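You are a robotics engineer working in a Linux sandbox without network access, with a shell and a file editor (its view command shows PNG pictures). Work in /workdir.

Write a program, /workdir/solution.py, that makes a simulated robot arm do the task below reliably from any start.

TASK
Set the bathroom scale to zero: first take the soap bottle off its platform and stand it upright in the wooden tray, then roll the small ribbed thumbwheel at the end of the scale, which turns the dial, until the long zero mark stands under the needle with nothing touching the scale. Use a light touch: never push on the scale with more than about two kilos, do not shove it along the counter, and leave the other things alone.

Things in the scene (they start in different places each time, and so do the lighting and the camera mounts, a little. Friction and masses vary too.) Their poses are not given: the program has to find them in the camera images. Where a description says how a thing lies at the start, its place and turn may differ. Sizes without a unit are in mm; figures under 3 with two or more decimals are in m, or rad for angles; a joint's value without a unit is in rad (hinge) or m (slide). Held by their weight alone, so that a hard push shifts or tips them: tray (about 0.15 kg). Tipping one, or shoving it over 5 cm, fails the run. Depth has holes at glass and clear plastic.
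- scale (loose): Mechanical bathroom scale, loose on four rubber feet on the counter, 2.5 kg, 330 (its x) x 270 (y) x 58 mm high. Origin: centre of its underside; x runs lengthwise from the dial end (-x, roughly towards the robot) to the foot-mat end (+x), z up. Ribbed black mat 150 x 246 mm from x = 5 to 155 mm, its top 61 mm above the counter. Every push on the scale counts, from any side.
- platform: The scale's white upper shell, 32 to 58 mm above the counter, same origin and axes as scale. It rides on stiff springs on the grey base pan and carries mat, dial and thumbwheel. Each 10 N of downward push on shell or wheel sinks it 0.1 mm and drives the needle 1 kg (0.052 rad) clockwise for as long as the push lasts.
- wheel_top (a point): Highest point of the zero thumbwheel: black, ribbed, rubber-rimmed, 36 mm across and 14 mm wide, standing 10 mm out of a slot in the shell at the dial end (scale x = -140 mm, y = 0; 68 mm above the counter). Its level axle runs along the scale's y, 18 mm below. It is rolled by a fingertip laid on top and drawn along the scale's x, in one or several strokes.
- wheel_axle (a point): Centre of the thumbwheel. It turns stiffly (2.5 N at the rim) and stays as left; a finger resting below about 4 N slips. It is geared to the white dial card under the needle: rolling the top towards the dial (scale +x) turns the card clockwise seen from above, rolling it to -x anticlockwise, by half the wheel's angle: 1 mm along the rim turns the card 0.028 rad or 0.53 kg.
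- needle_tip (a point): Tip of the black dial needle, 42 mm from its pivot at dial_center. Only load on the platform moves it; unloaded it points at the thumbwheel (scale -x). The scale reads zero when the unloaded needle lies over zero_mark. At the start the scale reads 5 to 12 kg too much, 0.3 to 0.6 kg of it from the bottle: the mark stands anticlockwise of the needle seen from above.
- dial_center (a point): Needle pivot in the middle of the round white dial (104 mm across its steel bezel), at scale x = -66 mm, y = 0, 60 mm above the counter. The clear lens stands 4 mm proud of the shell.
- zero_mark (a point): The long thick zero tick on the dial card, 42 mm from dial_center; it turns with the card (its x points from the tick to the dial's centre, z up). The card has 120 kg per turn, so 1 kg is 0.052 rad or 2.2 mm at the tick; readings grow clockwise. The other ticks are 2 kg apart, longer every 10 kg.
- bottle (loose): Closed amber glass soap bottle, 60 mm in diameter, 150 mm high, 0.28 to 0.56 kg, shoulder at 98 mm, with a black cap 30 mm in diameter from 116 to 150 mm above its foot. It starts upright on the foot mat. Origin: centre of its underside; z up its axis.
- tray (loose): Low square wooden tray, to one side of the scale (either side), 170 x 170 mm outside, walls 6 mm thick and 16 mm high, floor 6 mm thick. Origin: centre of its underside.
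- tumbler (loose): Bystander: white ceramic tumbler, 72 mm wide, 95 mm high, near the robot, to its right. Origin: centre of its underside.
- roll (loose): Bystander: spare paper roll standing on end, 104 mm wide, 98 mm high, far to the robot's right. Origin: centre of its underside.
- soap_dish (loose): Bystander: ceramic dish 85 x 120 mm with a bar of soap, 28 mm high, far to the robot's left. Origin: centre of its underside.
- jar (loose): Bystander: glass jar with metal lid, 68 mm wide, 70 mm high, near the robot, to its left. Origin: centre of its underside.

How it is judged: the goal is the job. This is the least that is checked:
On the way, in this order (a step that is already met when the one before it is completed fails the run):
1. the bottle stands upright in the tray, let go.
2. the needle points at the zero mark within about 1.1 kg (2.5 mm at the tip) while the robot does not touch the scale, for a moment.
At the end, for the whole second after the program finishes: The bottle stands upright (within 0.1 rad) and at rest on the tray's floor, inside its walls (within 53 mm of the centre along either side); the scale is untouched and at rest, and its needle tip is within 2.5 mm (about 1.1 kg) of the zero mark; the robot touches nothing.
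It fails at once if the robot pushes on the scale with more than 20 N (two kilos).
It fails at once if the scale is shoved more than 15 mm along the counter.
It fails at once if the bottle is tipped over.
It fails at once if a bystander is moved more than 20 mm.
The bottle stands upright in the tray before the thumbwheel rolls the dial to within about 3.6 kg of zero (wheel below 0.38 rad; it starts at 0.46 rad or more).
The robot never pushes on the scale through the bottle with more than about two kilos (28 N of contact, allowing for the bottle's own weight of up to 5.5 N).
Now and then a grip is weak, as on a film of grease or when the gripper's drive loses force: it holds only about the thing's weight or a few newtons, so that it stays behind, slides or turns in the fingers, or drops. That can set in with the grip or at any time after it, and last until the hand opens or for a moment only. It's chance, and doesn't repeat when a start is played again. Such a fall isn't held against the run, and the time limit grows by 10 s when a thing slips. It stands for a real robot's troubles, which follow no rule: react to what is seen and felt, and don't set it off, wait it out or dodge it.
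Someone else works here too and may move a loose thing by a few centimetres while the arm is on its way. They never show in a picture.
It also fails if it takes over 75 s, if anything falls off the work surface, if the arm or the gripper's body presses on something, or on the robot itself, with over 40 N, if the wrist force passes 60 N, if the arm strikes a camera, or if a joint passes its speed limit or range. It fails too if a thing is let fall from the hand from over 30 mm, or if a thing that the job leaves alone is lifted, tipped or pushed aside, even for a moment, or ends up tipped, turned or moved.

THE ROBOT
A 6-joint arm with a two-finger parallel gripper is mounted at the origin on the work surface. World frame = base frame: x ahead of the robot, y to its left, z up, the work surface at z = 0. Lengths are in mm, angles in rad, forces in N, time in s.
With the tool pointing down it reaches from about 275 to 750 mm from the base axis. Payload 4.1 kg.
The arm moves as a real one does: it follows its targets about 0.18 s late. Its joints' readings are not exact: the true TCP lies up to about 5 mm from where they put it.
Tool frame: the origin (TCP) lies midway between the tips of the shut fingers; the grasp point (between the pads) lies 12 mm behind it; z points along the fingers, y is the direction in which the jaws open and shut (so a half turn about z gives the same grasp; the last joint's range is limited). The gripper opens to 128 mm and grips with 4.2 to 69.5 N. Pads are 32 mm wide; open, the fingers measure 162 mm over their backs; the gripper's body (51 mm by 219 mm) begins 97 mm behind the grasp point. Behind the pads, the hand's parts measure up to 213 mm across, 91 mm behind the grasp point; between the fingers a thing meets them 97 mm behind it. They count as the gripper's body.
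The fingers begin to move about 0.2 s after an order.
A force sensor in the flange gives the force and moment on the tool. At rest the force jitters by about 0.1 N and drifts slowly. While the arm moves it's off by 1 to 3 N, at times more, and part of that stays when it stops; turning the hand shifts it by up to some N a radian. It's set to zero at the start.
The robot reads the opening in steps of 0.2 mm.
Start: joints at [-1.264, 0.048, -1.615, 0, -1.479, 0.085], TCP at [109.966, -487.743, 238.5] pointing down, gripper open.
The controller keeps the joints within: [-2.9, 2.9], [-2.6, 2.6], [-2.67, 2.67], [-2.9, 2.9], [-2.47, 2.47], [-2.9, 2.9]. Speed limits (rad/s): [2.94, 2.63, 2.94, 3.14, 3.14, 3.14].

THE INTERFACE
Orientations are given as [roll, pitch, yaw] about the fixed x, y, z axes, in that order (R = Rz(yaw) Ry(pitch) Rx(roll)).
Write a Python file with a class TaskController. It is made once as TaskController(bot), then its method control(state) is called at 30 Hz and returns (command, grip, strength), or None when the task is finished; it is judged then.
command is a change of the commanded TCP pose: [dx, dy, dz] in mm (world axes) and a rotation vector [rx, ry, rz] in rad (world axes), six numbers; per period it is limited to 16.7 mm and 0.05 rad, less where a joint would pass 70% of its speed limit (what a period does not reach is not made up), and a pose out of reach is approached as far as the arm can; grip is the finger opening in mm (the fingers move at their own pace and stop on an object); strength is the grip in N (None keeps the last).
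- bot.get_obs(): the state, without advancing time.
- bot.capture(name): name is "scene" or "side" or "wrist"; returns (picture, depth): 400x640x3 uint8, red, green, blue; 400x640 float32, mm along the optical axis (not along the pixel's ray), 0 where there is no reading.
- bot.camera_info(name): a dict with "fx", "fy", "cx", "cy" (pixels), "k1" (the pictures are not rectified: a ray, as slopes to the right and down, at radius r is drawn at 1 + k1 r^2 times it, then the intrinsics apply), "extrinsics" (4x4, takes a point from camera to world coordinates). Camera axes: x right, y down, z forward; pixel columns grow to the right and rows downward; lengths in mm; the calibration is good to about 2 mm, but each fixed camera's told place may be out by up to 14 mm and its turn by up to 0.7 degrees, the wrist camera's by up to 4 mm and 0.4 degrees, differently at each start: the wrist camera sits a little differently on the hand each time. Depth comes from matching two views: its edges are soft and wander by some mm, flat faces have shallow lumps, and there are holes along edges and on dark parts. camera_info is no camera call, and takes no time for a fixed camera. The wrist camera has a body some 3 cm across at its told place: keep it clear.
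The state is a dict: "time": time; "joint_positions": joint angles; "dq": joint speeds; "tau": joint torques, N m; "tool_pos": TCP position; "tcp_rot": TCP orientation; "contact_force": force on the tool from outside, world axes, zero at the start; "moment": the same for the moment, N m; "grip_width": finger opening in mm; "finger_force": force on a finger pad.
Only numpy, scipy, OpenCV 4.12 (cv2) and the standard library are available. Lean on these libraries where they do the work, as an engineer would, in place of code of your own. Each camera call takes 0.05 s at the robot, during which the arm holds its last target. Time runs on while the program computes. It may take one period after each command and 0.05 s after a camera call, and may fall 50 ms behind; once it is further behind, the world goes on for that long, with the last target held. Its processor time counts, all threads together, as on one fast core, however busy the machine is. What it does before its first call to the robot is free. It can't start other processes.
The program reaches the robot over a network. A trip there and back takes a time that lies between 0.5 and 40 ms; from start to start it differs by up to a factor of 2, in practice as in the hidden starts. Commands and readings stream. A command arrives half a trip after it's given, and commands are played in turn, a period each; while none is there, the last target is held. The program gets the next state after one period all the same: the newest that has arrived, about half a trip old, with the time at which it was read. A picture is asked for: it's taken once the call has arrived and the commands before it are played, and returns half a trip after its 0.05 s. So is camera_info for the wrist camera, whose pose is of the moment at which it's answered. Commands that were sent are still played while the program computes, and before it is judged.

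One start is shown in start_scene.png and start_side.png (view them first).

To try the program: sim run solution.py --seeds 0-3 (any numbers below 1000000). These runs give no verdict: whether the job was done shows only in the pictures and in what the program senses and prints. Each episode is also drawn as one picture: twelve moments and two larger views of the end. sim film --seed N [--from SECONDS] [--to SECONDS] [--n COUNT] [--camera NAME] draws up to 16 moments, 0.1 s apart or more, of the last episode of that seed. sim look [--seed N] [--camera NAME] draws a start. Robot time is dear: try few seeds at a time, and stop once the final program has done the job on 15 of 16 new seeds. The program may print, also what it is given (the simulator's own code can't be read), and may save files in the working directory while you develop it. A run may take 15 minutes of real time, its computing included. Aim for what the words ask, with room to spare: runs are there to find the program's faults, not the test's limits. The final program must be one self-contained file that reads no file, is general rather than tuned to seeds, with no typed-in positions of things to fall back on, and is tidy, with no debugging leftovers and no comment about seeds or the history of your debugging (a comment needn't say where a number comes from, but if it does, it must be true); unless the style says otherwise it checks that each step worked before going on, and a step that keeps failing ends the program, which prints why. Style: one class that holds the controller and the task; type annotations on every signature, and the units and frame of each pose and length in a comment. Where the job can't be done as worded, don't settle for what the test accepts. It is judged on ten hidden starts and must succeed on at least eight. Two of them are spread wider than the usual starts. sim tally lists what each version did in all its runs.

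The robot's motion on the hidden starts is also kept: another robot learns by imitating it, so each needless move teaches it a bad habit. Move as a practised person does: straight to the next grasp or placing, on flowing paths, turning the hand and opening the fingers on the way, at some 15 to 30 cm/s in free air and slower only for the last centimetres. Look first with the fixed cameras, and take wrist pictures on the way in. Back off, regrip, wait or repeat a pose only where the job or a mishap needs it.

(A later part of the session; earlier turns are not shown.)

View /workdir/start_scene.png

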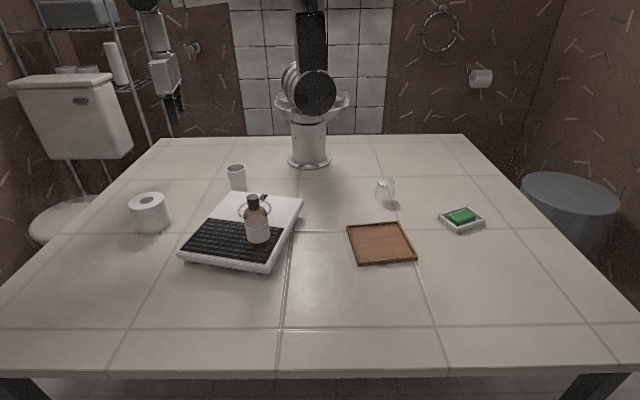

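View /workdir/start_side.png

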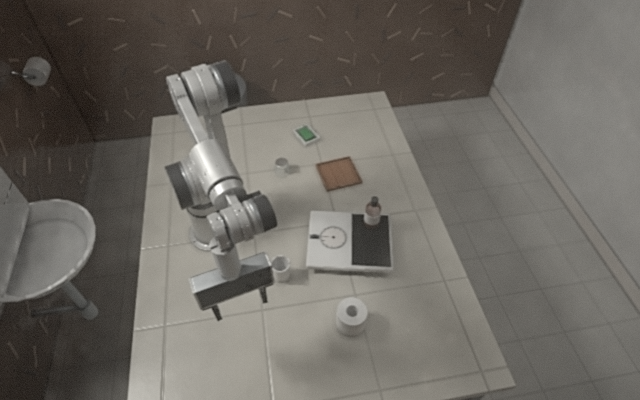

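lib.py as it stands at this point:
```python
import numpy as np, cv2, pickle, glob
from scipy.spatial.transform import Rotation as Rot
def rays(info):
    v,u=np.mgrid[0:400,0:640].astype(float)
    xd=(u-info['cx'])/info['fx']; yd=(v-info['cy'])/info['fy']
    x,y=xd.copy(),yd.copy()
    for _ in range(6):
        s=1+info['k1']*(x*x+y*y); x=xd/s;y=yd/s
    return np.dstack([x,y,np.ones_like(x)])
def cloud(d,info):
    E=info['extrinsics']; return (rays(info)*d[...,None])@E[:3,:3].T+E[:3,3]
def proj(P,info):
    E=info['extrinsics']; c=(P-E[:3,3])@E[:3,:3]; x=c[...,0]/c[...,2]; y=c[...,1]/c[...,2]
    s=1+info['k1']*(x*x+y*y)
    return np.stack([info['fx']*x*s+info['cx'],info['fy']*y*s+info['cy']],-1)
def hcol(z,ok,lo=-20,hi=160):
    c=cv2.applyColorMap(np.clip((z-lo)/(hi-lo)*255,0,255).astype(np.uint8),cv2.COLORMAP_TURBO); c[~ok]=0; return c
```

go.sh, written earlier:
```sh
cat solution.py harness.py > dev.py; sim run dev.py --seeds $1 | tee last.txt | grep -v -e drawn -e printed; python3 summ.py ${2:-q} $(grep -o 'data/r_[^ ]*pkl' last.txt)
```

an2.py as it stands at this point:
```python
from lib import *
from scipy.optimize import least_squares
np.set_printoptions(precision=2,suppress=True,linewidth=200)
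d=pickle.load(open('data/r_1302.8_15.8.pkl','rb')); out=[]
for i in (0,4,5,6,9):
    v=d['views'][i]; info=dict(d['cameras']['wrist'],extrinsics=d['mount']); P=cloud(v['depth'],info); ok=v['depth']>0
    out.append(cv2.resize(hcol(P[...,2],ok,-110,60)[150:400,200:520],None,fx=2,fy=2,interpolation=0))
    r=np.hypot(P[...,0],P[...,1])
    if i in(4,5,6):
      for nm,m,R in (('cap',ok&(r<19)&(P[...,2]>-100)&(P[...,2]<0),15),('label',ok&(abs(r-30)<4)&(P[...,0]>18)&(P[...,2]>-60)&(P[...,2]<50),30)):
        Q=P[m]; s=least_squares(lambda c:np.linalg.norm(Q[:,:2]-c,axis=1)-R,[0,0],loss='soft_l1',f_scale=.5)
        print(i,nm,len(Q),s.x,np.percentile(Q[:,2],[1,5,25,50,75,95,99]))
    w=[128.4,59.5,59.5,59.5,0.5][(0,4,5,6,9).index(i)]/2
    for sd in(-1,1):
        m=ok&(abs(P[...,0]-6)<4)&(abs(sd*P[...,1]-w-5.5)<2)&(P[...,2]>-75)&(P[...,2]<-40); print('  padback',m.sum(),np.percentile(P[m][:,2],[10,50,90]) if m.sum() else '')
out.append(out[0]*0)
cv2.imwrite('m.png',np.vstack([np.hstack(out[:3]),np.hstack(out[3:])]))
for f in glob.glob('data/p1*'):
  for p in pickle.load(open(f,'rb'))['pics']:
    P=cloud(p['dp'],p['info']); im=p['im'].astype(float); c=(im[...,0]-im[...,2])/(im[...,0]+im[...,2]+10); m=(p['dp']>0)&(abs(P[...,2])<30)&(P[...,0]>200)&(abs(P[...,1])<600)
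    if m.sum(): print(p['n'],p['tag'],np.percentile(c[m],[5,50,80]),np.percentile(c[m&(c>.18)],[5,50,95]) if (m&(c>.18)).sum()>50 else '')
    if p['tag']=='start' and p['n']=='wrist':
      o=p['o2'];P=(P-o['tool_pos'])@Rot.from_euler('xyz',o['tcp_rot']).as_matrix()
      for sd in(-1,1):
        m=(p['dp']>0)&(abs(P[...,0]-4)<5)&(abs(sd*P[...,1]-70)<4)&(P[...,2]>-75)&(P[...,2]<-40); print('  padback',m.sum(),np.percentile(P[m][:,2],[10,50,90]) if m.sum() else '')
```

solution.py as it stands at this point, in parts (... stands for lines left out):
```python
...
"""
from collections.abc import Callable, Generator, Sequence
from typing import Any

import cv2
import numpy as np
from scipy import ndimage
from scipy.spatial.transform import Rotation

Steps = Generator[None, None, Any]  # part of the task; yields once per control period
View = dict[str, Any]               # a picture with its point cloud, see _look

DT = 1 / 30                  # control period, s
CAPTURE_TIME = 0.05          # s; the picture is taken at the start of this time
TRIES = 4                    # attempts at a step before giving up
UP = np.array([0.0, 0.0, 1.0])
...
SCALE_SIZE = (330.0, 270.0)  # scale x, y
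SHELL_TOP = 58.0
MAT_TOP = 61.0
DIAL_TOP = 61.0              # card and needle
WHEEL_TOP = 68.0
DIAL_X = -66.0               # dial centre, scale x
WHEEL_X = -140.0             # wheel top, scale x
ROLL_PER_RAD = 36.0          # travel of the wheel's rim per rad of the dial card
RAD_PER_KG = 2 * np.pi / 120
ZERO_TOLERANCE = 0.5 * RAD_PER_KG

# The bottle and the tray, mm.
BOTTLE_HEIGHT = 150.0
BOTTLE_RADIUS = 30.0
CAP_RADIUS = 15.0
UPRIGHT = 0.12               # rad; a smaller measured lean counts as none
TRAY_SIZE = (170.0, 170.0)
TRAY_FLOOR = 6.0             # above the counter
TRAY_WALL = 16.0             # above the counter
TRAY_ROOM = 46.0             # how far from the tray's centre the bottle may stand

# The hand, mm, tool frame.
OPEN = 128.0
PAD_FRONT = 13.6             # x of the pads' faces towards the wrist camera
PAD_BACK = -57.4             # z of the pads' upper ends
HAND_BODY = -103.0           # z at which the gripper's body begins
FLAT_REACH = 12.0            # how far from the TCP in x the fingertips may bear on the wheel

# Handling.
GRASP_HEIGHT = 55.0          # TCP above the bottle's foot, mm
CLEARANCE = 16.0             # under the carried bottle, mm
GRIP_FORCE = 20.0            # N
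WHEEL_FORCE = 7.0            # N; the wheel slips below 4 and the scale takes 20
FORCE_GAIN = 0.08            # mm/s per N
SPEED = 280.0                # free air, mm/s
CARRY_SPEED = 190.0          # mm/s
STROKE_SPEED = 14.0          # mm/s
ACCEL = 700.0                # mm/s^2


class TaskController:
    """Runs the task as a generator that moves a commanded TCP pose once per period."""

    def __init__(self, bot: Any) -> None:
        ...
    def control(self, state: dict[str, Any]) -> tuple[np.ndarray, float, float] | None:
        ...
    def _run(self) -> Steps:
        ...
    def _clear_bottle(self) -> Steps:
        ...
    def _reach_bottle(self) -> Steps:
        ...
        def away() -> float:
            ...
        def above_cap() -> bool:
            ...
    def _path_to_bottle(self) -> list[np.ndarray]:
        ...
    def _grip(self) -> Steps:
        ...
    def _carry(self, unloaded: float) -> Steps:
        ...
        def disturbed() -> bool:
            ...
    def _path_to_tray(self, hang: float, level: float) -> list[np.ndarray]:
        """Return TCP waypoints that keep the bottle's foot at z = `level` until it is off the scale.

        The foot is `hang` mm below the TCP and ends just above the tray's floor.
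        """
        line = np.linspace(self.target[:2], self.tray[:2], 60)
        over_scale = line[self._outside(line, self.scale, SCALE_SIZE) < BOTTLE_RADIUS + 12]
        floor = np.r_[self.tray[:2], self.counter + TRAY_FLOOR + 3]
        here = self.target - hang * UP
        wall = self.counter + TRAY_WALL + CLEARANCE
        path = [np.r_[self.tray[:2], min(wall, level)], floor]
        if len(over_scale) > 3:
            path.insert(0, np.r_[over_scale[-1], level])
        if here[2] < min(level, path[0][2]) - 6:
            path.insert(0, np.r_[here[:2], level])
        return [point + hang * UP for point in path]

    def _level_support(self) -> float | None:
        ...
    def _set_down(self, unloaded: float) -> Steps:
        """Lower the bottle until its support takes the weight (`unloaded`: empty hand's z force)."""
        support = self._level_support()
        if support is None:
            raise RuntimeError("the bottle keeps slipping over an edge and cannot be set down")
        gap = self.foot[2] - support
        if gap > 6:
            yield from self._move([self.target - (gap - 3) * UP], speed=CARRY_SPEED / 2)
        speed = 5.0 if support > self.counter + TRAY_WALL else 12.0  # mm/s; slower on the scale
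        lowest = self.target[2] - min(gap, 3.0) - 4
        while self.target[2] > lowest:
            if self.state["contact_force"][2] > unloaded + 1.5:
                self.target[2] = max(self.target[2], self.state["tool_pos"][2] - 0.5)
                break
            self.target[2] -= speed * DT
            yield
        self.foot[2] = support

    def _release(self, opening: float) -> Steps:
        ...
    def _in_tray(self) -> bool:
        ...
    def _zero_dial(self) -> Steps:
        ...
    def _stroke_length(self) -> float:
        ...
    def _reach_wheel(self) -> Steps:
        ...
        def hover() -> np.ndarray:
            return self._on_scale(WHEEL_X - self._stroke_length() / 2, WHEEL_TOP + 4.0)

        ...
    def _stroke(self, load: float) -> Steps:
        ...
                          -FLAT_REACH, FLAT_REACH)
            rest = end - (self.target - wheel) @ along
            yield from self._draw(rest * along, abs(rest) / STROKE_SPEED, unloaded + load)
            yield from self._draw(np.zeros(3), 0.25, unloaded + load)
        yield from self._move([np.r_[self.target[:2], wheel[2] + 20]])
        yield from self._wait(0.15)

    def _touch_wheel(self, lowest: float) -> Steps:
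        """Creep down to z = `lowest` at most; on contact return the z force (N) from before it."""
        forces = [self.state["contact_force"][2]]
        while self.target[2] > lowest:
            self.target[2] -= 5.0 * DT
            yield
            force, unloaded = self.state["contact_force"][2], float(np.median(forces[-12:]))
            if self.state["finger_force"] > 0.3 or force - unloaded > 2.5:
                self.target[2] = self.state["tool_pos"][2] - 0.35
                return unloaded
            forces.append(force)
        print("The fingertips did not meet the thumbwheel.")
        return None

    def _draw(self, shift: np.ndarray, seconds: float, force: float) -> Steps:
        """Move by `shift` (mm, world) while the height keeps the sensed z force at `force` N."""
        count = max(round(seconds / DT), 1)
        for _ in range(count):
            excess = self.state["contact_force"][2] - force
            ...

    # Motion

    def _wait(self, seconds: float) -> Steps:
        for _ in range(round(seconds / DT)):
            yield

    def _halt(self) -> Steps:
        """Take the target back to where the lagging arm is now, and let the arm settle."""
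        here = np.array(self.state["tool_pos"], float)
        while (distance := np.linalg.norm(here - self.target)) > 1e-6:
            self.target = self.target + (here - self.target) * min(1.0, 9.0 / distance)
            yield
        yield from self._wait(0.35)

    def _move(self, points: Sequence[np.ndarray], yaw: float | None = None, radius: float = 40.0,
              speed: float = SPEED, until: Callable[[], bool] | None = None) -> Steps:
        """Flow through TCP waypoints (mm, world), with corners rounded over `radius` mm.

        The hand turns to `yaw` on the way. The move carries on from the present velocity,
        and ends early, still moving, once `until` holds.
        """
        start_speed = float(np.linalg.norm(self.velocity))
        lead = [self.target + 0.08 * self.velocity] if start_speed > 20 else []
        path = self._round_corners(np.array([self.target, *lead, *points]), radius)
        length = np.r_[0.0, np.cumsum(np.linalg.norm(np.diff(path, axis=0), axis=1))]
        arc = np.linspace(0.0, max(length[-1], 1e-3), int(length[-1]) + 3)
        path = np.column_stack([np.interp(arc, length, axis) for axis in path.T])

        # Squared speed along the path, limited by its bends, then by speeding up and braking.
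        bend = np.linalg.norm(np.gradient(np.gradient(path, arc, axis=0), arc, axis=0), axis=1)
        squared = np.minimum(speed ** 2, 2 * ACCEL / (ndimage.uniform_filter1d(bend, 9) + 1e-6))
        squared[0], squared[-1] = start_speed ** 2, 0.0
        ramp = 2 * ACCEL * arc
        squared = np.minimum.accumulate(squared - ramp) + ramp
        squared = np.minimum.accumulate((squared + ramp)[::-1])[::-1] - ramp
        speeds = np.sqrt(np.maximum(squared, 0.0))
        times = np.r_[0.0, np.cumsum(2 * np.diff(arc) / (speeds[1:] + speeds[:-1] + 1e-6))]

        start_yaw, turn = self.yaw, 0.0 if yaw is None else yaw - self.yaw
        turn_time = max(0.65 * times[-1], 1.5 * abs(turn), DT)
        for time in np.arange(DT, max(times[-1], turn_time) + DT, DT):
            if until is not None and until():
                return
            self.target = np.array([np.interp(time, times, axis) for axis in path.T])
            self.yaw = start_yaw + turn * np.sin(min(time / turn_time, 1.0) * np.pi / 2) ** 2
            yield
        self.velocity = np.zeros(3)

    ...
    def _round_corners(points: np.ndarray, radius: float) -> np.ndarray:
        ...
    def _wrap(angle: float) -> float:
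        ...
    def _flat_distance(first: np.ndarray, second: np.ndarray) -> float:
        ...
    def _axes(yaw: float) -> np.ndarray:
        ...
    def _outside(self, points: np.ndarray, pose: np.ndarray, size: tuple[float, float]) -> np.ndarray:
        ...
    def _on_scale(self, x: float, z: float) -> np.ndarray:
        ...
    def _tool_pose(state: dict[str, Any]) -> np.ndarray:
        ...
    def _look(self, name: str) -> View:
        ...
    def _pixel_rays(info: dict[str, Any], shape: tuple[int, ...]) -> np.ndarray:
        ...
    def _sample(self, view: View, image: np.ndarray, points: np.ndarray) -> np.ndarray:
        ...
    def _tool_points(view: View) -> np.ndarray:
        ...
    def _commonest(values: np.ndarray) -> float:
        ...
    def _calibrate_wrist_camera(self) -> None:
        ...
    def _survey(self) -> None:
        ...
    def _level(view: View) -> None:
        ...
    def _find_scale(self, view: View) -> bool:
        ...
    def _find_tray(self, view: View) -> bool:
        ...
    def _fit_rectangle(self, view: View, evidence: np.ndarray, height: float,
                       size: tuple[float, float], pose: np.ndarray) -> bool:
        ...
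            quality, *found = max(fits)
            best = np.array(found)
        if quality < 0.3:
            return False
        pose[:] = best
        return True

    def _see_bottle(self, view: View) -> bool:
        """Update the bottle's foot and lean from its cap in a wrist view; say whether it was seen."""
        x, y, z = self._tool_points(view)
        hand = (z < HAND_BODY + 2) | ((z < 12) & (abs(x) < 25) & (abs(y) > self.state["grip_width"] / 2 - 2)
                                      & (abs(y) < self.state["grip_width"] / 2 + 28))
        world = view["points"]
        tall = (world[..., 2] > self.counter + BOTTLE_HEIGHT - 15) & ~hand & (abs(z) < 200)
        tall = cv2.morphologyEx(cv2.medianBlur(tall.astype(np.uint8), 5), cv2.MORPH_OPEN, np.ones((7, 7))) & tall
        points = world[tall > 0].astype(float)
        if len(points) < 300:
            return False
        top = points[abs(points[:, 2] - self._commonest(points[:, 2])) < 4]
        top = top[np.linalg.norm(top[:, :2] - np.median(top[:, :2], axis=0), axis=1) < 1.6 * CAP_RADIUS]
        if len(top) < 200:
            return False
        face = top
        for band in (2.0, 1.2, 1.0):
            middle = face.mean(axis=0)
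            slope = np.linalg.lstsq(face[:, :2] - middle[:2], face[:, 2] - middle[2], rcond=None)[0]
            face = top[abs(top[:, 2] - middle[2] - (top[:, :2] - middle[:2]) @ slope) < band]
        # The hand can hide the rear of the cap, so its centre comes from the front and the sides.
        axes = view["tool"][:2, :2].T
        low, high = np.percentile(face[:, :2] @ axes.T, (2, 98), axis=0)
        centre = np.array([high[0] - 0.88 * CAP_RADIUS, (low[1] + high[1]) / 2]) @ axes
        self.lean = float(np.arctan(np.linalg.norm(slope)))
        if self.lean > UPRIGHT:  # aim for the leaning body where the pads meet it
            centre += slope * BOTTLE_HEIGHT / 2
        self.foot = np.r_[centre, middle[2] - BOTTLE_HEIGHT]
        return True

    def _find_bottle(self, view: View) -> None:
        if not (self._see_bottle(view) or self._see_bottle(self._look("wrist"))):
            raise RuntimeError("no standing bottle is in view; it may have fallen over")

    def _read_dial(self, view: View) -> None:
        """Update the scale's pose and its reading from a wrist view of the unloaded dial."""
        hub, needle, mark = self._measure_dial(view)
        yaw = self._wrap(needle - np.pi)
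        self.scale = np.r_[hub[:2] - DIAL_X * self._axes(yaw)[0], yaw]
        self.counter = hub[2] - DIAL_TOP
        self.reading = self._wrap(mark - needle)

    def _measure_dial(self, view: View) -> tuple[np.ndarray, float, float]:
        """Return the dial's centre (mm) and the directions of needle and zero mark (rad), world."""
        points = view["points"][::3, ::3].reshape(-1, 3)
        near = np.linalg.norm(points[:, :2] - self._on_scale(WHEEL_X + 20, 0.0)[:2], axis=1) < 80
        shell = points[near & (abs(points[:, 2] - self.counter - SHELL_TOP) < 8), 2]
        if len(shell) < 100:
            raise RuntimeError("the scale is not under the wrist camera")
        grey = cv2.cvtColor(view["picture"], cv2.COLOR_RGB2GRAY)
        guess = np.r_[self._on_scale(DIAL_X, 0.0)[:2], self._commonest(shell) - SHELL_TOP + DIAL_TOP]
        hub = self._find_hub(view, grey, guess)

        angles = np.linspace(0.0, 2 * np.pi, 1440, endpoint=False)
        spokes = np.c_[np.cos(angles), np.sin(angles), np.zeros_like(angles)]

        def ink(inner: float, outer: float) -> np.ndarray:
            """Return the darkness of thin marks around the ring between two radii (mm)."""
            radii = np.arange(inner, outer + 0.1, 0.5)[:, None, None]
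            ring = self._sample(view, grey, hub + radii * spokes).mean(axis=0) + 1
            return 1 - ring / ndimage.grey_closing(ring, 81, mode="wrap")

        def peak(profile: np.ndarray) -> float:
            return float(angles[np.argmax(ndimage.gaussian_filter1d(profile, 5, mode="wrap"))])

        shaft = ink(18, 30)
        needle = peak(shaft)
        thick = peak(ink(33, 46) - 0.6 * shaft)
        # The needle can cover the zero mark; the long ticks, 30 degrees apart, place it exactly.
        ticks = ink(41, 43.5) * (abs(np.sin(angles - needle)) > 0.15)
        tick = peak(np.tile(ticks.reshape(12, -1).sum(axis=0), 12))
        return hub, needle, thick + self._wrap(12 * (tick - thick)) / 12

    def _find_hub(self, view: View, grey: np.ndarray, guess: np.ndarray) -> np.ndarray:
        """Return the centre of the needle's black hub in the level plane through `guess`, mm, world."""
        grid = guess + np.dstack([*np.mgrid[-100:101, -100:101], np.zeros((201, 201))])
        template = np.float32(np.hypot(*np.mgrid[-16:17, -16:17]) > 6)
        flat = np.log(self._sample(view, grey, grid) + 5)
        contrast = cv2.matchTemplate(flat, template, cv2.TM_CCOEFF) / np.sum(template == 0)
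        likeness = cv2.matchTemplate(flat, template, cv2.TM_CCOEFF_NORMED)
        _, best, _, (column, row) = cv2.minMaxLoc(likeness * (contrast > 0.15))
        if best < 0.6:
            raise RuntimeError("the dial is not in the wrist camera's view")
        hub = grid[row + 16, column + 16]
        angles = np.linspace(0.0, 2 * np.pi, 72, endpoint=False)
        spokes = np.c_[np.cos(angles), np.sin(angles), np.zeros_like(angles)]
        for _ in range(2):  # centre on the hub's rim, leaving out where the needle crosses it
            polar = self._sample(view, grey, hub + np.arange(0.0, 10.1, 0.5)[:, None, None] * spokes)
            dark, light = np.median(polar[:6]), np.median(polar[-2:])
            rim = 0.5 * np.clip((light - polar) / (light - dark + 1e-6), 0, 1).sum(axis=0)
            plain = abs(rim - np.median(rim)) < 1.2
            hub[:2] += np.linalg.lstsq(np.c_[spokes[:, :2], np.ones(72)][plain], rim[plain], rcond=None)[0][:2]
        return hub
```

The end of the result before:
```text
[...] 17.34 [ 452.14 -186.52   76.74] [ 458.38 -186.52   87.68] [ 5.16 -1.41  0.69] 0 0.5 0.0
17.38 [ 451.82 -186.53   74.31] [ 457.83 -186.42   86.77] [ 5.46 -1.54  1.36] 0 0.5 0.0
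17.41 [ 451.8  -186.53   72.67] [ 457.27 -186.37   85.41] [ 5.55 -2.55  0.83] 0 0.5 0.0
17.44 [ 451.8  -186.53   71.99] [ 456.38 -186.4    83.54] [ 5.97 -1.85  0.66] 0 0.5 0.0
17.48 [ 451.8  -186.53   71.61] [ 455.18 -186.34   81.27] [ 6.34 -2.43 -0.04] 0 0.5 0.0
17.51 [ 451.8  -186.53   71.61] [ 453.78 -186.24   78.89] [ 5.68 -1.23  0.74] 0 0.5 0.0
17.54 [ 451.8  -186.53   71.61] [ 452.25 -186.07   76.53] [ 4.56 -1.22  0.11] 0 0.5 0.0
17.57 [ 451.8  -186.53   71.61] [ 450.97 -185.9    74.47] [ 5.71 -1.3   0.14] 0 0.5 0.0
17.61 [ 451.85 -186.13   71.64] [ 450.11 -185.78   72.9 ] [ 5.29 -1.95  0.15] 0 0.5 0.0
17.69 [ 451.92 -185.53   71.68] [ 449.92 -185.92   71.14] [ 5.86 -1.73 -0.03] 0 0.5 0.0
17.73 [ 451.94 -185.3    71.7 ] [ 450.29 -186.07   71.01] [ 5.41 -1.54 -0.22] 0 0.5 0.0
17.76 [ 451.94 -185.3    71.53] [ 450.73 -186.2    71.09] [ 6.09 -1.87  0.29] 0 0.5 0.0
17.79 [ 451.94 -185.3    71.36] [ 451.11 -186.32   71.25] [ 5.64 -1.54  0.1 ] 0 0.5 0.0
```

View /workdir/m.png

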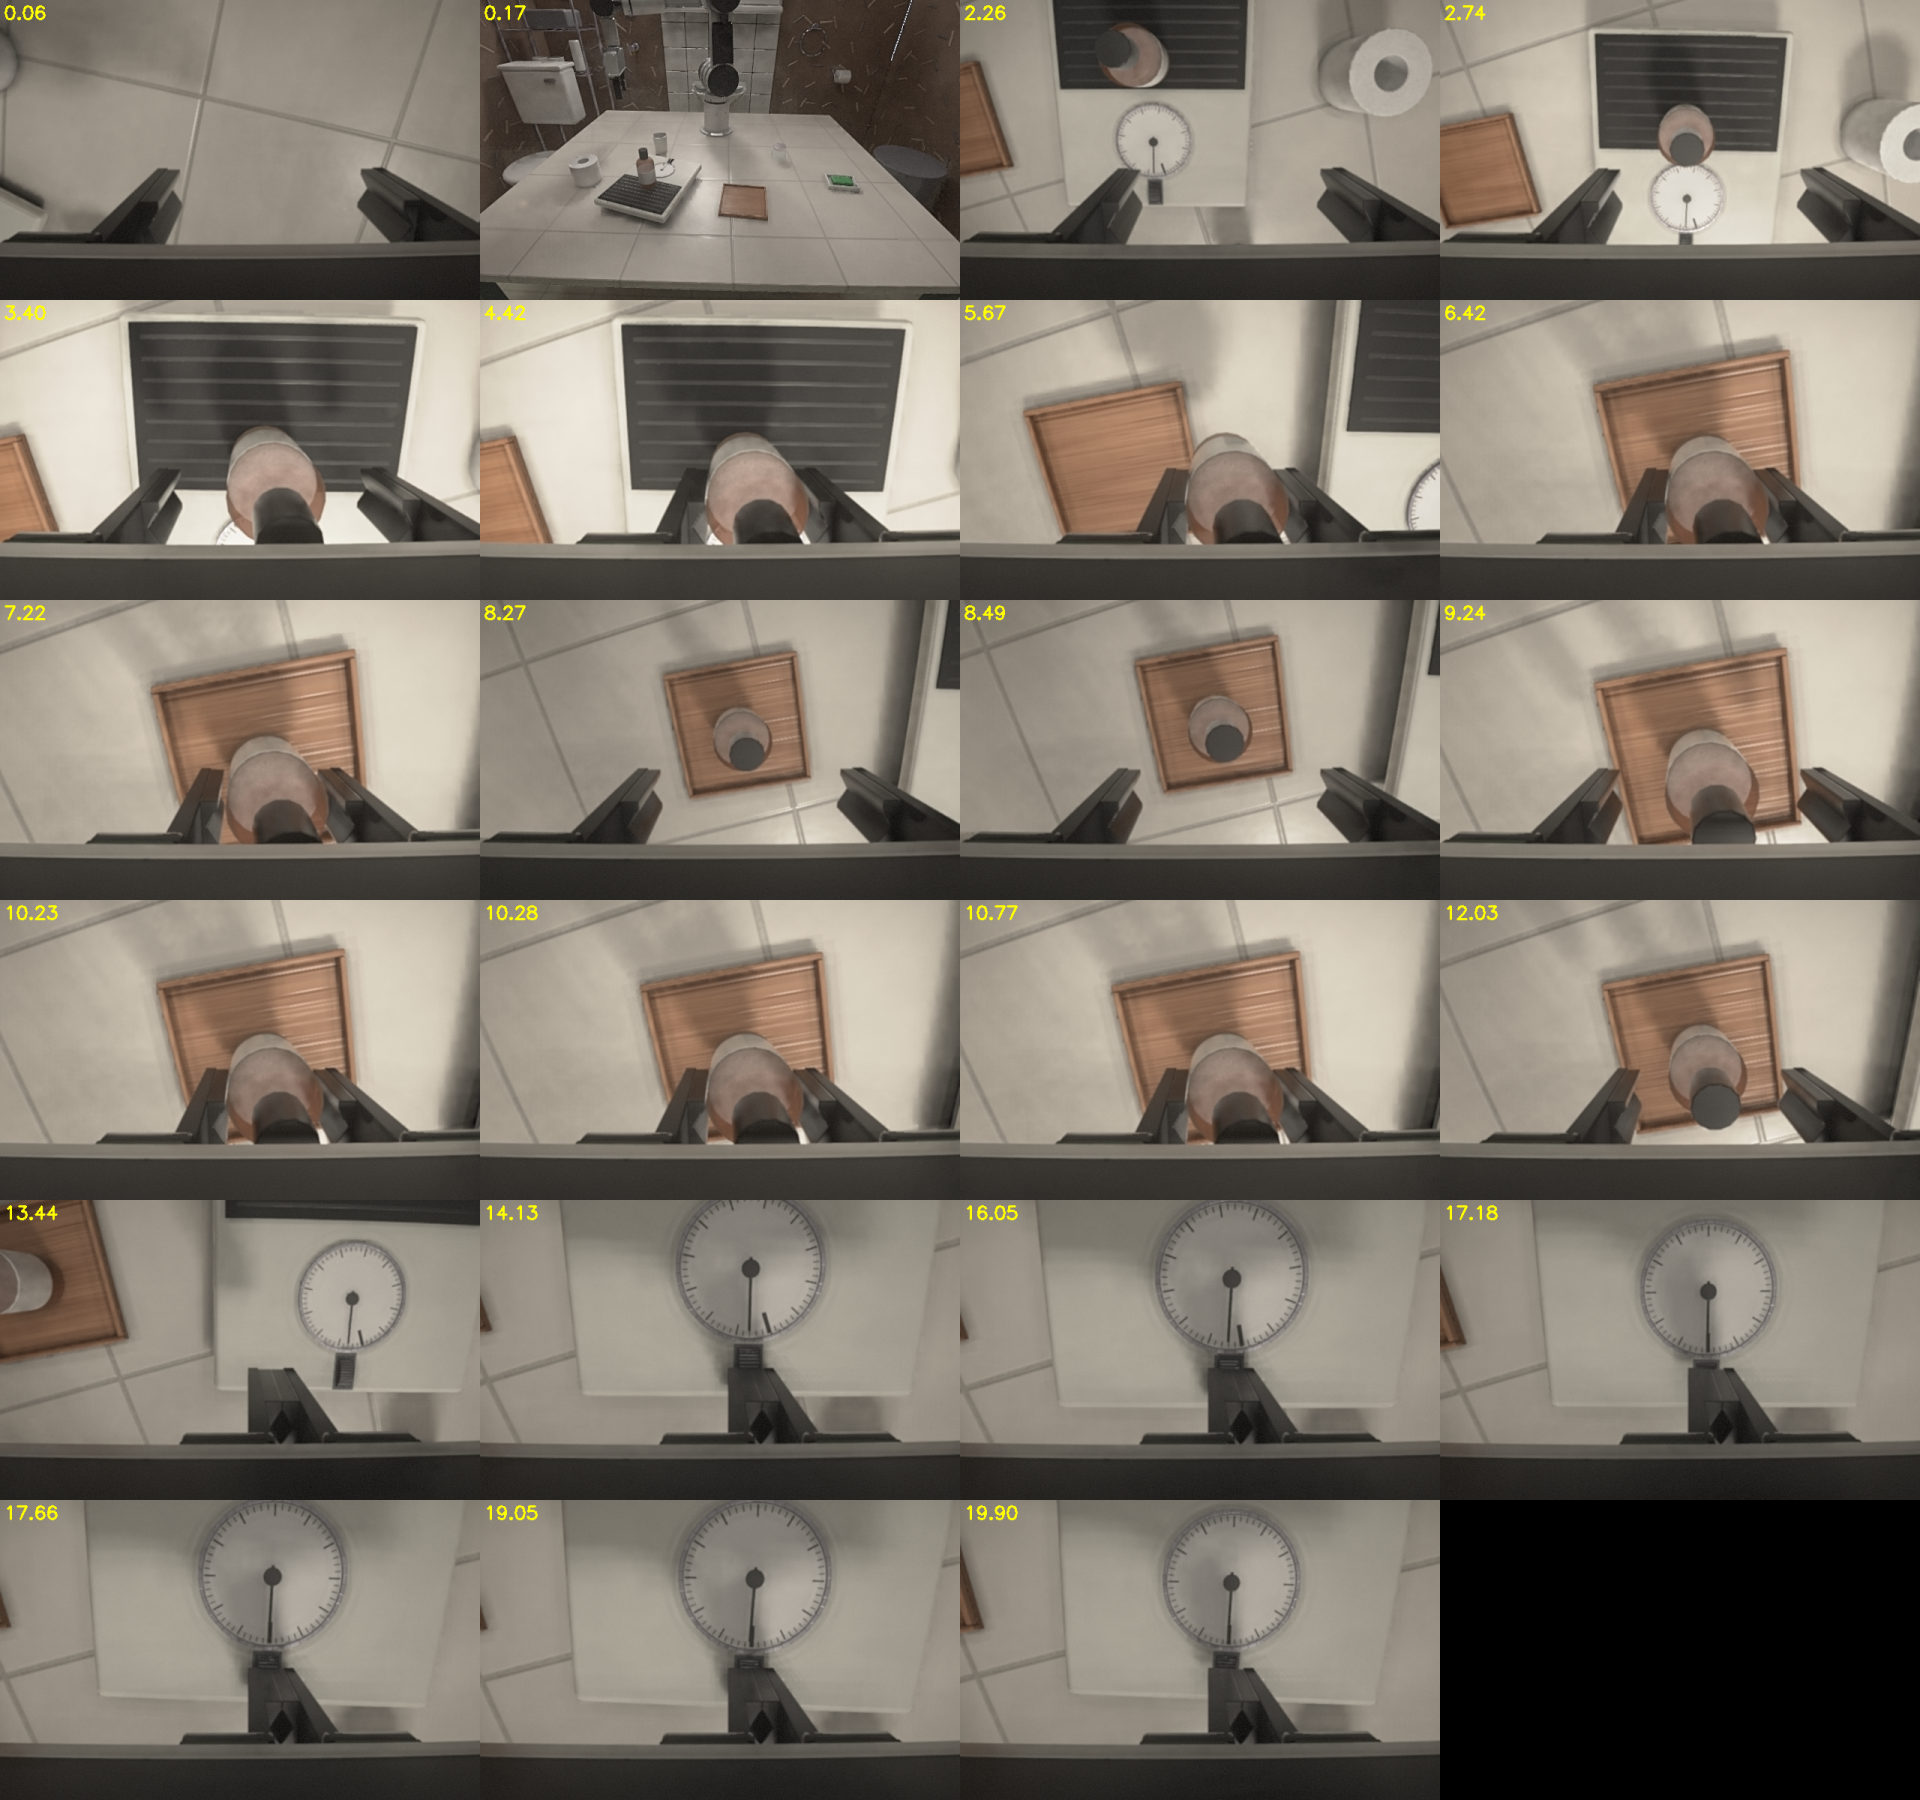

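```bash
cd /workdir; python3 - <<'E'
s=open('solution.py').read()
a=s.index("    def _see_bottle"); b=s.index("    def _find_bottle")
s=s[:a]+'''    def _see_bottle(self, view: View) -> bool:
        """Update the bottle's foot and lean from a wrist view; say whether it was seen.

        The glass gives no depth, so the cap and the label are used.
        """
        x, y, z = self._tool_points(view)
        beside = abs(y) - self.state["grip_width"] / 2
        hand = (z < HAND_BODY + 2) | ((z < 12) & (abs(x) < 20) & (beside > -3) & (beside < 28))
        solid = ndimage.binary_opening(cv2.medianBlur(np.uint8(np.isfinite(z) & ~hand), 5), np.ones((3, 3)))
        points = view["points"][solid & np.isfinite(z) & ~hand].astype(float)

        tall = points[points[:, 2] > self.counter + BOTTLE_HEIGHT - 15]
        if len(tall) < 300:
            return False
        level = self._commonest(tall[:, 2])
        top = tall[abs(tall[:, 2] - level) < 2]
        top = top[np.linalg.norm(top[:, :2] - np.median(top[:, :2], axis=0), axis=1) < 1.5 * CAP_RADIUS]
        if len(top) < 150:
            return False
        # The hand can hide the rear of the cap, so its centre comes from the front and the sides.
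        axes = view["tool"][:2, :2].T
        low, high = np.percentile(top[:, :2] @ axes.T, (2, 98), axis=0)
        centre = np.array([high[0] - 0.88 * CAP_RADIUS, (low[1] + high[1]) / 2]) @ axes
        self.foot, self.lean = np.r_[centre, level - BOTTLE_HEIGHT], 0.0

        label = points[(abs(points[:, 2] - self.foot[2] - LABEL_HEIGHT) < 12)
                       & (np.linalg.norm(points[:, :2] - centre, axis=1) < BOTTLE_RADIUS + 25)]
        if len(label) > 200:
            fit = least_squares(lambda axis: np.linalg.norm(label[::3, :2] - axis, axis=1) - BOTTLE_RADIUS,
                                centre, loss="cauchy", max_nfev=20)
            if np.median(abs(fit.fun)) < 1.5:
                self.lean = self._flat_distance(fit.x, centre) / (BOTTLE_HEIGHT - LABEL_HEIGHT)
                if self.lean > UPRIGHT:
                    self.foot[:2] = fit.x
        return True

'''+s[b:]
s=s.replace("from scipy.spatial","from scipy.optimize import least_squares\nfrom scipy.spatial")
s=s.replace("CAP_RADIUS = 15.0\n","CAP_RADIUS = 15.0\nLABEL_HEIGHT = 58.0          # a band of the label, above the bottle's foot\n")
s=s.replace("GRASP_HEIGHT = 55.0","GRASP_HEIGHT = 62.0")
s=s.replace('''        squared[0], squared[-1] = start_speed ** 2, 0.0
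''','''        squared = np.minimum(squared, (ARRIVAL_SPEED + ARRIVAL_RATE * (arc[-1] - arc)) ** 2)
        squared[0] = start_speed ** 2
''')
s=s.replace("        # Squared speed along the path, limited by its bends, then by speeding up and braking.","        # Squared speed along the path, limited by its bends and its end, then by acceleration.")
s=s.replace("ACCEL = 700.0 ","ARRIVAL_SPEED = 12.0         # at the end of a move, mm/s\nARRIVAL_RATE = 7.0           # more speed allowed per mm still to go, 1/s\nACCEL = 700.0 ")
a=s.index("        speed = 5.0 if support"); b=s.index("        self.foot[2] = support")
s=s[:a]+'''        speed = 4.0 if support > self.counter + TRAY_WALL else 8.0  # mm/s; slower on the scale
        yield from self._creep(speed, self.target[2] - min(gap, 2.0) - 3,
                               lambda: self.state["contact_force"][2] > unloaded + 0.5)
'''+s[b:]
s=s.replace("self.target - (gap - 3) * UP","self.target - (gap - 2) * UP").replace("self.counter + TRAY_FLOOR + 3]","self.counter + TRAY_FLOOR + 2]")
a=s.index("    def _touch_wheel"); b=s.index("    def _draw")
s=s[:a]+'''    def _touch_wheel(self, lowest: float) -> Steps:
        """Creep down to z = `lowest` at most; on contact return the z force (N) from before it."""
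        forces = []

        def touched() -> bool:
            forces.append(self.state["contact_force"][2])
            return self.state["finger_force"] > 0.3 or forces[-1] > np.median(forces[-12:]) + 2.5

        if (yield from self._creep(5.0, lowest, touched)):
            return float(np.median(forces[-12:]))
        print("The fingertips did not meet the thumbwheel.")
        return None

'''+s[b:]
s=s.replace('''    def _halt(self)''','''    def _creep(self, speed: float, lowest: float, touched: Callable[[], bool]) -> Steps:
        """Descend at `speed` mm/s until `touched` (return True) or z = `lowest` (return False)."""
        for _ in range(round(4.0 / DT)):
            height = self.state["tool_pos"][2]
            if touched():
                self.target[2] = height - 0.35  # take back the lead that would press on
                return True
            if height < lowest:
                break
            # When the joints stick, the target waits for them rather than wind up a push.
            if height - self.target[2] < 0.2 * speed + 0.7:
                self.target[2] -= speed * DT
            yield
        return False

    def _halt(self)''')
s=s.replace("WHEEL_TOP + 4.0)","WHEEL_TOP + 3.0)")
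open('solution.py','w').write(s)
E
cat > off3.py <<'E'
import sys,time
from lib import *
import solution as S
np.set_printoptions(precision=2,suppress=True,linewidth=200)
class B:
    def __init__(s,obs,cams): s.o=obs; s.c=cams
    def get_obs(s): return s.o
    def camera_info(s,n): return s.c[n]
def load(f):
    d=pickle.load(open(f,'rb')); c=S.TaskController(B(d['log'][0][0],d['cameras']))
    for v in d['views']:
        r=c._pixel_rays(d['cameras'][v['name']],(400,640)); v['points']=cv2.transform(r*np.where(v['depth']>0,v['depth'],np.nan)[...,None],v['pose'][:3])
    return d,c
if __name__=='__main__':
  for f in sys.argv[1:]:
    d,c=load(f); print(f)
    for v in d['views'][2:]:
        if v['state']['grip_width']<20: continue
        c.state=v['state']; t=time.process_time(); r=c._see_bottle(v)
        print(round(v['time'],2),r,c.foot,round(c.lean,3),v['tool'][:3,3]-c.foot,round((time.process_time()-t)*1e3))
E
python3 off3.py data/r_1315.0_38.3.pkl data/r_1272.8_48.5.pkl
cp harness.py harness0.py; cat >> harness.py <<'E'
    def _zero_dial(s):
        yield from super()._zero_dial()
        o=[]
        for k in range(24):
            h,n,m=s._measure_dial(s._look('wrist')); o.append(f"{s.state['time']:.2f}:{n:.3f}/{m:.3f}")
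            yield
        s._e('dial swing',' '.join(o))
E
```

```text
data/r_1315.0_38.3.pkl
2.26 True [ 623.14 -231.9    59.28] 0.013 [-118.43  -58.6   193.69] 18
2.74 True [ 624.7  -231.17   60.17] 0.0 [-20.2  -10.78 191.33] 11
3.4 True [ 627.42 -230.84   60.2 ] 0.026 [-6.73  0.85 62.68] 14
4.42 True [ 627.27 -220.42   69.94] 0.026 [-2.75 -0.09 56.47] 14
5.67 True [631.09   5.4   60.5 ] 0.024 [-2.57  0.21 56.51] 15
6.42 True [637.61 118.27  14.7 ] 0.025 [-2.58 -0.12 56.47] 15
7.22 True [638.38 119.47   4.84] 0.02 [-2.3  -0.1  56.36] 15
8.27 True [635.71 119.36   5.29] 0.0 [-12.2    3.94 187.08] 12
8.49 True [636.29 119.12   5.08] 0.0 [-26.37   4.44 165.86] 12
9.24 True [637.84 119.82   5.14] 0.019 [-4.57 -1.09 71.95] 15
10.23 True [636.24 119.56  16.57] 0.027 [-2.46 -0.65 67.41] 15
10.28 True [637.48 119.29  22.73] 0.021 [-2.13 -0.3  67.36] 15
10.77 True [636.   114.4   14.45] 0.02 [-2.07 -0.45 67.37] 15
12.03 True [635.97 114.98   5.27] 0.015 [ -2.51  -0.47 109.25] 14
data/r_1272.8_48.5.pkl
2.23 True [ 639.14 -280.15   58.76] 0.011 [-129.87  -42.67  194.05] 14
2.71 True [ 637.8  -280.44   59.69] 0.0 [-21.72  -6.23 192.37] 12
3.36 True [ 640.06 -279.53   60.32] 0.022 [-5.44  1.32 64.32] 14
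4.42 True [ 639.11 -268.52   69.99] 0.029 [-2.64 -0.54 55.8 ] 14
6.9 True [606.37 188.05  46.26] 0.027 [-2.49 -0.59 55.86] 13
7.56 True [613.49 284.19  11.78] 0.027 [-2.5  -0.4  55.86] 13
7.91 True [612.44 284.93   5.21] 0.02 [-1.82 -0.69 56.18] 14
8.96 True [610.16 284.33   4.99] 0.0 [-10.68   5.98 187.74] 11
9.18 True [610.71 284.66   5.16] 0.011 [-24.72   4.72 165.42] 13
9.93 True [611.9  284.73   5.36] 0.017 [-3.76 -1.42 71.61] 13
10.96 True [610.41 284.46  16.99] 0.023 [-1.63 -0.86 66.64] 14
11.01 True [611.65 285.08  22.96] 0.02 [-1.55 -0.86 66.66] 14
11.46 True [612.   280.26  16.53] 0.016 [-1.16 -0.34 66.64] 13
12.42 True [611.42 280.45   5.3 ] 0.016 [ -1.74  -0.86 109.52] 13
```

```bash
cd /workdir; python3 - <<'E'
s=open('solution.py').read()
s=s.replace('''        solid = ndimage.binary_opening(cv2.medianBlur(np.uint8(np.isfinite(z) & ~hand), 5), np.ones((3, 3)))
        points = view["points"][solid & np.isfinite(z) & ~hand].astype(float)
''','''        points = view["points"][(view["points"][..., 2] > self.counter + 20) & ~hand].astype(float)
''')
s=s.replace('''                if self.lean > UPRIGHT:
                    self.foot[:2] = fit.x
''','''                self.foot[:2] = fit.x
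''')
open('solution.py','w').write(s)
E
python3 off3.py data/r_1315.0_38.3.pkl data/r_1290.4_38.9.pkl; bash go.sh 5-6 v
```

```text
data/r_1315.0_38.3.pkl
2.26 True [ 623.45 -230.73   59.27] 0.013 [-118.74  -59.77  193.69] 7
2.74 True [ 624.69 -231.17   60.17] 0.0 [-20.2  -10.78 191.34] 4
3.4 True [ 625.1  -231.22   60.2 ] 0.026 [-4.41  1.24 62.68] 7
4.42 True [ 624.85 -220.39   69.91] 0.026 [-0.33 -0.13 56.5 ] 6
5.67 True [628.92   5.76  60.49] 0.024 [-0.41 -0.15 56.52] 5
6.42 True [635.3  118.22  14.7 ] 0.025 [-0.27 -0.07 56.48] 3
7.22 True [636.52 119.34   4.85] 0.02 [-0.45  0.03 56.34] 4
8.27 True [635.83 118.81   5.29] 0.006 [-12.33   4.49 187.08] 3
8.49 True [636.28 119.11   5.08] 0.0 [-26.36   4.46 165.86] 2
9.24 True [636.21 119.28   5.14] 0.019 [-2.93 -0.54 71.95] 4
10.23 True [633.81 118.94  16.57] 0.027 [-0.03 -0.03 67.41] 3
10.28 True [635.64 118.88  22.73] 0.02 [-0.29  0.11 67.36] 3
10.77 True [634.21 114.16  14.45] 0.019 [-0.28 -0.21 67.37] 4
12.03 True [634.68 114.65   5.27] 0.015 [ -1.21  -0.14 109.25] 3
data/r_1290.4_38.9.pkl
3.67 True [619.66 325.83  59.34] 0.006 [ -65.61 -112.42  196.05] 6
4.12 True [620.24 326.52  59.8 ] 0.0 [-12.   -22.67 194.69] 4
4.82 True [619.89 326.61  60.24] 0.023 [-3.43 -1.77 64.17] 8
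5.88 True [619.86 315.59  69.9 ] 0.026 [-0.26 -0.05 55.68] 7
7.71 True [605.42 -17.32  51.4 ] 0.023 [-0.3   0.04 55.73] 5
8.53 True [ 583.14 -142.91   17.09] 0.023 [-0.16 -0.08 55.71] 4
9.39 True [ 583.61 -144.34    4.75] 0.029 [-0.4   0.1  55.57] 4
9.78 True [ 583.45 -144.06    5.05] 0.021 [-10.52  -1.31  58.37] 4
10.81 True [ 582.35 -144.98    4.79] 0.01 [  0.85  -1.1  190.73] 3
11.47 True [ 583.41 -144.74    4.63] 0.021 [-5.24  1.81 71.33] 4
12.5 True [ 580.38 -143.85   15.92] 0.03 [ 0.04 -0.02 67.24] 3
12.56 True [ 581.93 -143.5    22.85] 0.03 [ 0.18 -0.2  67.27] 3
13.02 True [ 582.49 -136.9    16.78] 0.028 [-0.    0.05 67.26] 3
14.47 True [ 583.06 -137.29    5.09] 0.015 [ -1.59   0.31 115.24] 3
seed 5: ran (17.96 s, 0.25 s of it while the program computed)
  peaks (forces smoothed over 0.04 s; joint_speed as a share of its limit): {'wrist_N': 15.95, 'joint_speed': 0.26}
    Done: the bottle is in the tray and the scale reads +0.25 kg.
    data/r_1318.8_42.0.pkl [  70.1  -22.1 -194. ]
seed 6: stopped at 20.10 s: the program stopped with an error, or used up its computing time (20.1 s, 0.14 s of it while the program computed)
  peaks (forces smoothed over 0.04 s; joint_speed as a share of its limit): {'wrist_N': 13.68, 'joint_speed': 0.22}
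    Traceback (most recent call last):
      File "/workdir/dev.py", line 762, in control
        _pk.dump(dict(log=s._log,views=s._views,cameras=s.cameras,mount=s.mount,ev=s._ev),open(name,'wb')); print(name, s.mount[:3,3].round(1))
        ~~~~~~~~^^^^^^^^^^^^^^^^^^^^^^^^^^^^^^^^^^^^^^^^^^^^^^^^^^^^^^^^^^^^^^^^^^^^^^^^^^^^^^^^^^^^^^^^^^
    OSError: [Errno 27] File too large
    Done: the bottle is in the tray and the scale reads +0.42 kg.
2 run
== data/r_1318.8_42.0.pkl
   0.17 scale True [ 5.18365e+02  2.58884e+02 -1.75000e-01]
   0.17 tray True [ 5.17948e+02 -9.47120e+01 -1.25000e-01] 0.0
   3.22 bottle True [598.553 206.008  59.043] 0.015 hang 195.529
   3.72 bottle True [598.641 208.324  58.881] 0.0 hang 192.603
   3.72 scale True [ 5.04465e+02  2.66419e+02 -1.75000e-01]
   4.51 bottle True [598.204 207.371  60.036] 0.024 hang 65.805
   5.57 bottle True [596.024 198.14   70.914] 0.027 hang 61.219
   6.62 bottle True [547.631  17.55   59.768] 0.033 hang 61.139
   6.62 tray True [ 5.03065e+02 -9.28410e+01 -1.25000e-01] -0.045
   7.55 bottle True [502.319 -92.056  10.44 ] 0.031 hang 61.112
   9.04 bottle True [502.899 -93.036   5.066] 0.016 hang 109.144
   9.04 tray True [ 5.03376e+02 -9.03610e+01 -1.25000e-01] -0.808
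   10.67 dial [ 5.08769e+02  2.63083e+02 -1.83000e-01] -0.763 kg 4.917
   11.46 dial [ 5.07822e+02  2.63682e+02 -1.88000e-01] -0.1 kg 5.083
   12.49 touch 0.251 dz -0.621 ff 0.594
   14.32 dial [ 5.08373e+02  2.64238e+02 -1.79000e-01] -0.141 kg 0.25
   16.55 dial swing 14.37:2.954/2.976 14.47:2.958/2.976 14.56:2.958/2.976 14.66:2.963/2.976 14.75:2.963/2.976 14.84:2.958/2.976 14.93:2.963/2.976 15.03:2.963/2.976 15.12:2.958/2.976 15.21:2.958/2.976 15.30:2.958/2.976 15.39:2.958/2.976 15.49:2.958/2.976 15.58:2.958/2.976 15.68:2.963/2.976 15.78:2.963/2.976 15.88:2.963/2.976 15.97:2.958/2.976 16.06:2.963/2.976 16.15:2.958/2.976 16.24:2.958/2.976 16.33:2.958/2.976 16.43:2.958/2.976 16.52:2.958/2.976
   grip peak dF [1.52 1.14 6.54] carry Fz -4.6 place peak 19.1 width 59.291999999999994 59.291999999999994 ff 19.944078661501408 19.984287098050117
   wheel |F|max 8.4 Fz [1 5 5 6 7 8 7 6 5 5 6 7 7] 2ff/Fz 1.05
```

```bash
cd /workdir; cp harness0.py harness.py; rm -f $(find data -name 'r_*' -newer data/r_1318.8_42.0.pkl); ls -la data; cat > off4.py <<'E'
from off3 import *
for f in sys.argv[1:]:
    d,c=load(f); print(f)
    sc=[e for e in d.get('ev',[]) if ' dial [' in e]
    if not sc: continue
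    c.scale=np.array(sc[0].split('[')[1].split(']')[0].split(),float)
    for v in [v for v in d['views'][2:] if v['state']['grip_width']<5][:8]:
        h,n,m=c._measure_dial(v); print(round(v['time'],2),h,f"{n:.4f} {m:.4f} {(m-n)/.05236:.2f}",round(v['state']['finger_force'],1))
E
python3 off4.py data/r_1315.0_38.3.pkl data/r_1290.4_38.9.pkl
python3 - <<'E'
s=open('solution.py').read()
s=s.replace('''            dark, light = np.median(polar[:6]), np.median(polar[-2:])
            rim = 0.5 * np.clip((light - polar) / (light - dark + 1e-6), 0, 1).sum(axis=0)
''','''            dark, light = np.median(polar[:6]), polar[-4:].mean(axis=0)  # light varies with shadows
            rim = 0.5 * np.clip((light - polar[:-4]) / np.maximum(light - dark, 1.0), 0, 1).sum(axis=0)
''').replace("ink(18, 30)","ink(22, 30)")
s=s.replace('''            return float(angles[np.argmax(ndimage.gaussian_filter1d(profile, 5, mode="wrap"))])''','''            return float(angles[np.argmax(ndimage.gaussian_filter1d(profile, 6, mode="wrap"))])''')
open('solution.py','w').write(s)
E
echo AFTER; python3 off4.py data/r_*.pkl
```

```text
total 299932
drwxr-xr-x 2 agent agent     4096 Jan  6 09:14 .
drwxr-xr-x 4 agent agent     4096 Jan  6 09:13 ..
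-rw-r--r-- 1 agent agent 25296695 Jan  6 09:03 p1_-79.pkl
-rw-r--r-- 1 agent agent 25347392 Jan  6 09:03 p1_295.pkl
-rw-r--r-- 1 agent agent 36151293 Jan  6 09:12 r_1272.8_48.5.pkl
-rw-r--r-- 1 agent agent 41622609 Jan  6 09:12 r_1290.4_38.9.pkl
-rw-r--r-- 1 agent agent 36161949 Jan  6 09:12 r_1292.4_50.1.pkl
-rw-r--r-- 1 agent agent 23620104 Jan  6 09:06 r_1302.8_15.8.pkl
-rw-r--r-- 1 agent agent 41564465 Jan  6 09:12 r_1315.0_38.3.pkl
-rw-r--r-- 1 agent agent 66591159 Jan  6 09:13 r_1318.8_42.0.pkl
-rw-r--r-- 1 agent agent  5377795 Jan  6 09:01 start_1799226084158_213078.pkl
-rw-r--r-- 1 agent agent  5377795 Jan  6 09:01 start_1799226084199_921364.pkl
data/r_1315.0_38.3.pkl
13.44 [ 523.95 -205.64   61.28] 2.8580 3.1765 6.08 0.0
14.13 [ 523.56 -205.01   60.79] 2.8623 3.1765 6.00 0.0
16.05 [ 523.45 -204.85   60.63] 2.8318 3.0412 4.00 3.0
17.18 [ 523.14 -204.31   60.61] 2.8972 2.8711 -0.50 0.0
17.66 [ 523.32 -204.75   60.7 ] 2.8754 2.8754 0.00 0.0
19.05 [ 523.47 -204.95   60.61] 2.8536 2.8754 0.42 1.7
19.9 [ 523.1  -204.36   60.7 ] 2.8885 2.8711 -0.33 0.0
data/r_1290.4_38.9.pkl
16.17 [522.01 283.75  60.39] 3.2550 3.8266 10.92 0.0
16.82 [522.81 284.59  60.81] 3.2594 3.8266 10.83 0.0
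19.23 [522.99 284.46  60.71] 3.2289 3.5299 5.75 2.9
20.55 [522.48 283.83  60.72] 3.2419 3.2681 0.50 0.0
21.08 [523.   284.62  60.77] 3.2594 3.2681 0.17 0.0
22.51 [522.83 284.48  60.74] 3.2376 3.2681 0.58 1.7
23.37 [522.51 284.25  60.62] 3.2550 3.2638 0.17 0.0
AFTER
data/r_1272.8_48.5.pkl
14.17 [ 537.4  -174.85   61.01] 2.8056 3.0892 5.42 0.0
14.86 [ 538.12 -173.18   60.35] 2.8143 3.0892 5.25 0.0
16.64 [ 538.06 -173.12   60.42] 2.7663 2.9845 4.17 3.4
17.73 [ 537.98 -173.28   60.44] 2.8056 2.8100 0.08 0.0
data/r_1290.4_38.9.pkl
16.17 [522.03 283.81  60.39] 3.2594 3.8266 10.83 0.0
16.82 [522.31 284.64  60.81] 3.2638 3.8266 10.75 0.0
19.23 [522.52 284.63  60.71] 3.2376 3.5299 5.58 2.9
20.55 [522.59 284.4   60.72] 3.2681 3.2681 0.00 0.0
21.08 [522.57 284.75  60.77] 3.2638 3.2681 0.08 0.0
22.51 [522.37 284.68  60.74] 3.2463 3.2681 0.42 1.7
23.37 [522.35 284.47  60.62] 3.2681 3.2638 -0.08 0.0
data/r_1292.4_50.1.pkl
14.41 [516.4  133.49  59.7 ] 3.3030 3.7830 9.17 0.0
15.11 [517.18 133.46  60.05] 3.3030 3.7874 9.25 0.0
17.23 [517.   133.47  60.24] 3.2725 3.5343 5.00 2.7
18.49 [516.94 133.37  60.08] 3.3030 3.3030 0.00 0.0
data/r_1302.8_15.8.pkl
data/r_1315.0_38.3.pkl
13.44 [ 523.97 -205.69   61.28] 2.8580 3.1765 6.08 0.0
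14.13 [ 523.43 -205.19   60.79] 2.8536 3.1765 6.17 0.0
16.05 [ 523.37 -205.17   60.63] 2.8187 3.0412 4.25 3.0
17.18 [ 523.2  -205.16   60.61] 2.8623 2.8754 0.25 0.0
17.66 [ 523.3  -205.26   60.7 ] 2.8536 2.8754 0.42 0.0
19.05 [ 523.41 -205.22   60.61] 2.8405 2.8754 0.67 1.7
19.9 [ 523.15 -205.22   60.7 ] 2.8580 2.8754 0.33 0.0
data/r_1318.8_42.0.pkl
10.67 [443.85 275.18  60.44] 2.9627 3.2158 4.83 0.0
11.46 [443.63 276.12  60.9 ] 2.9627 3.2201 4.92 0.0
13.15 [443.64 276.23  60.92] 2.9278 3.1285 3.83 3.3
14.32 [443.72 276.03  60.87] 2.9671 2.9758 0.17 0.0
14.37 [443.76 275.99  60.9 ] 2.9583 2.9758 0.33 0.0
14.47 [443.66 276.03  60.89] 2.9627 2.9758 0.25 0.0
14.56 [443.75 276.11  60.95] 2.9671 2.9758 0.17 0.0
14.66 [443.64 276.1   60.92] 2.9671 2.9758 0.17 0.0
```

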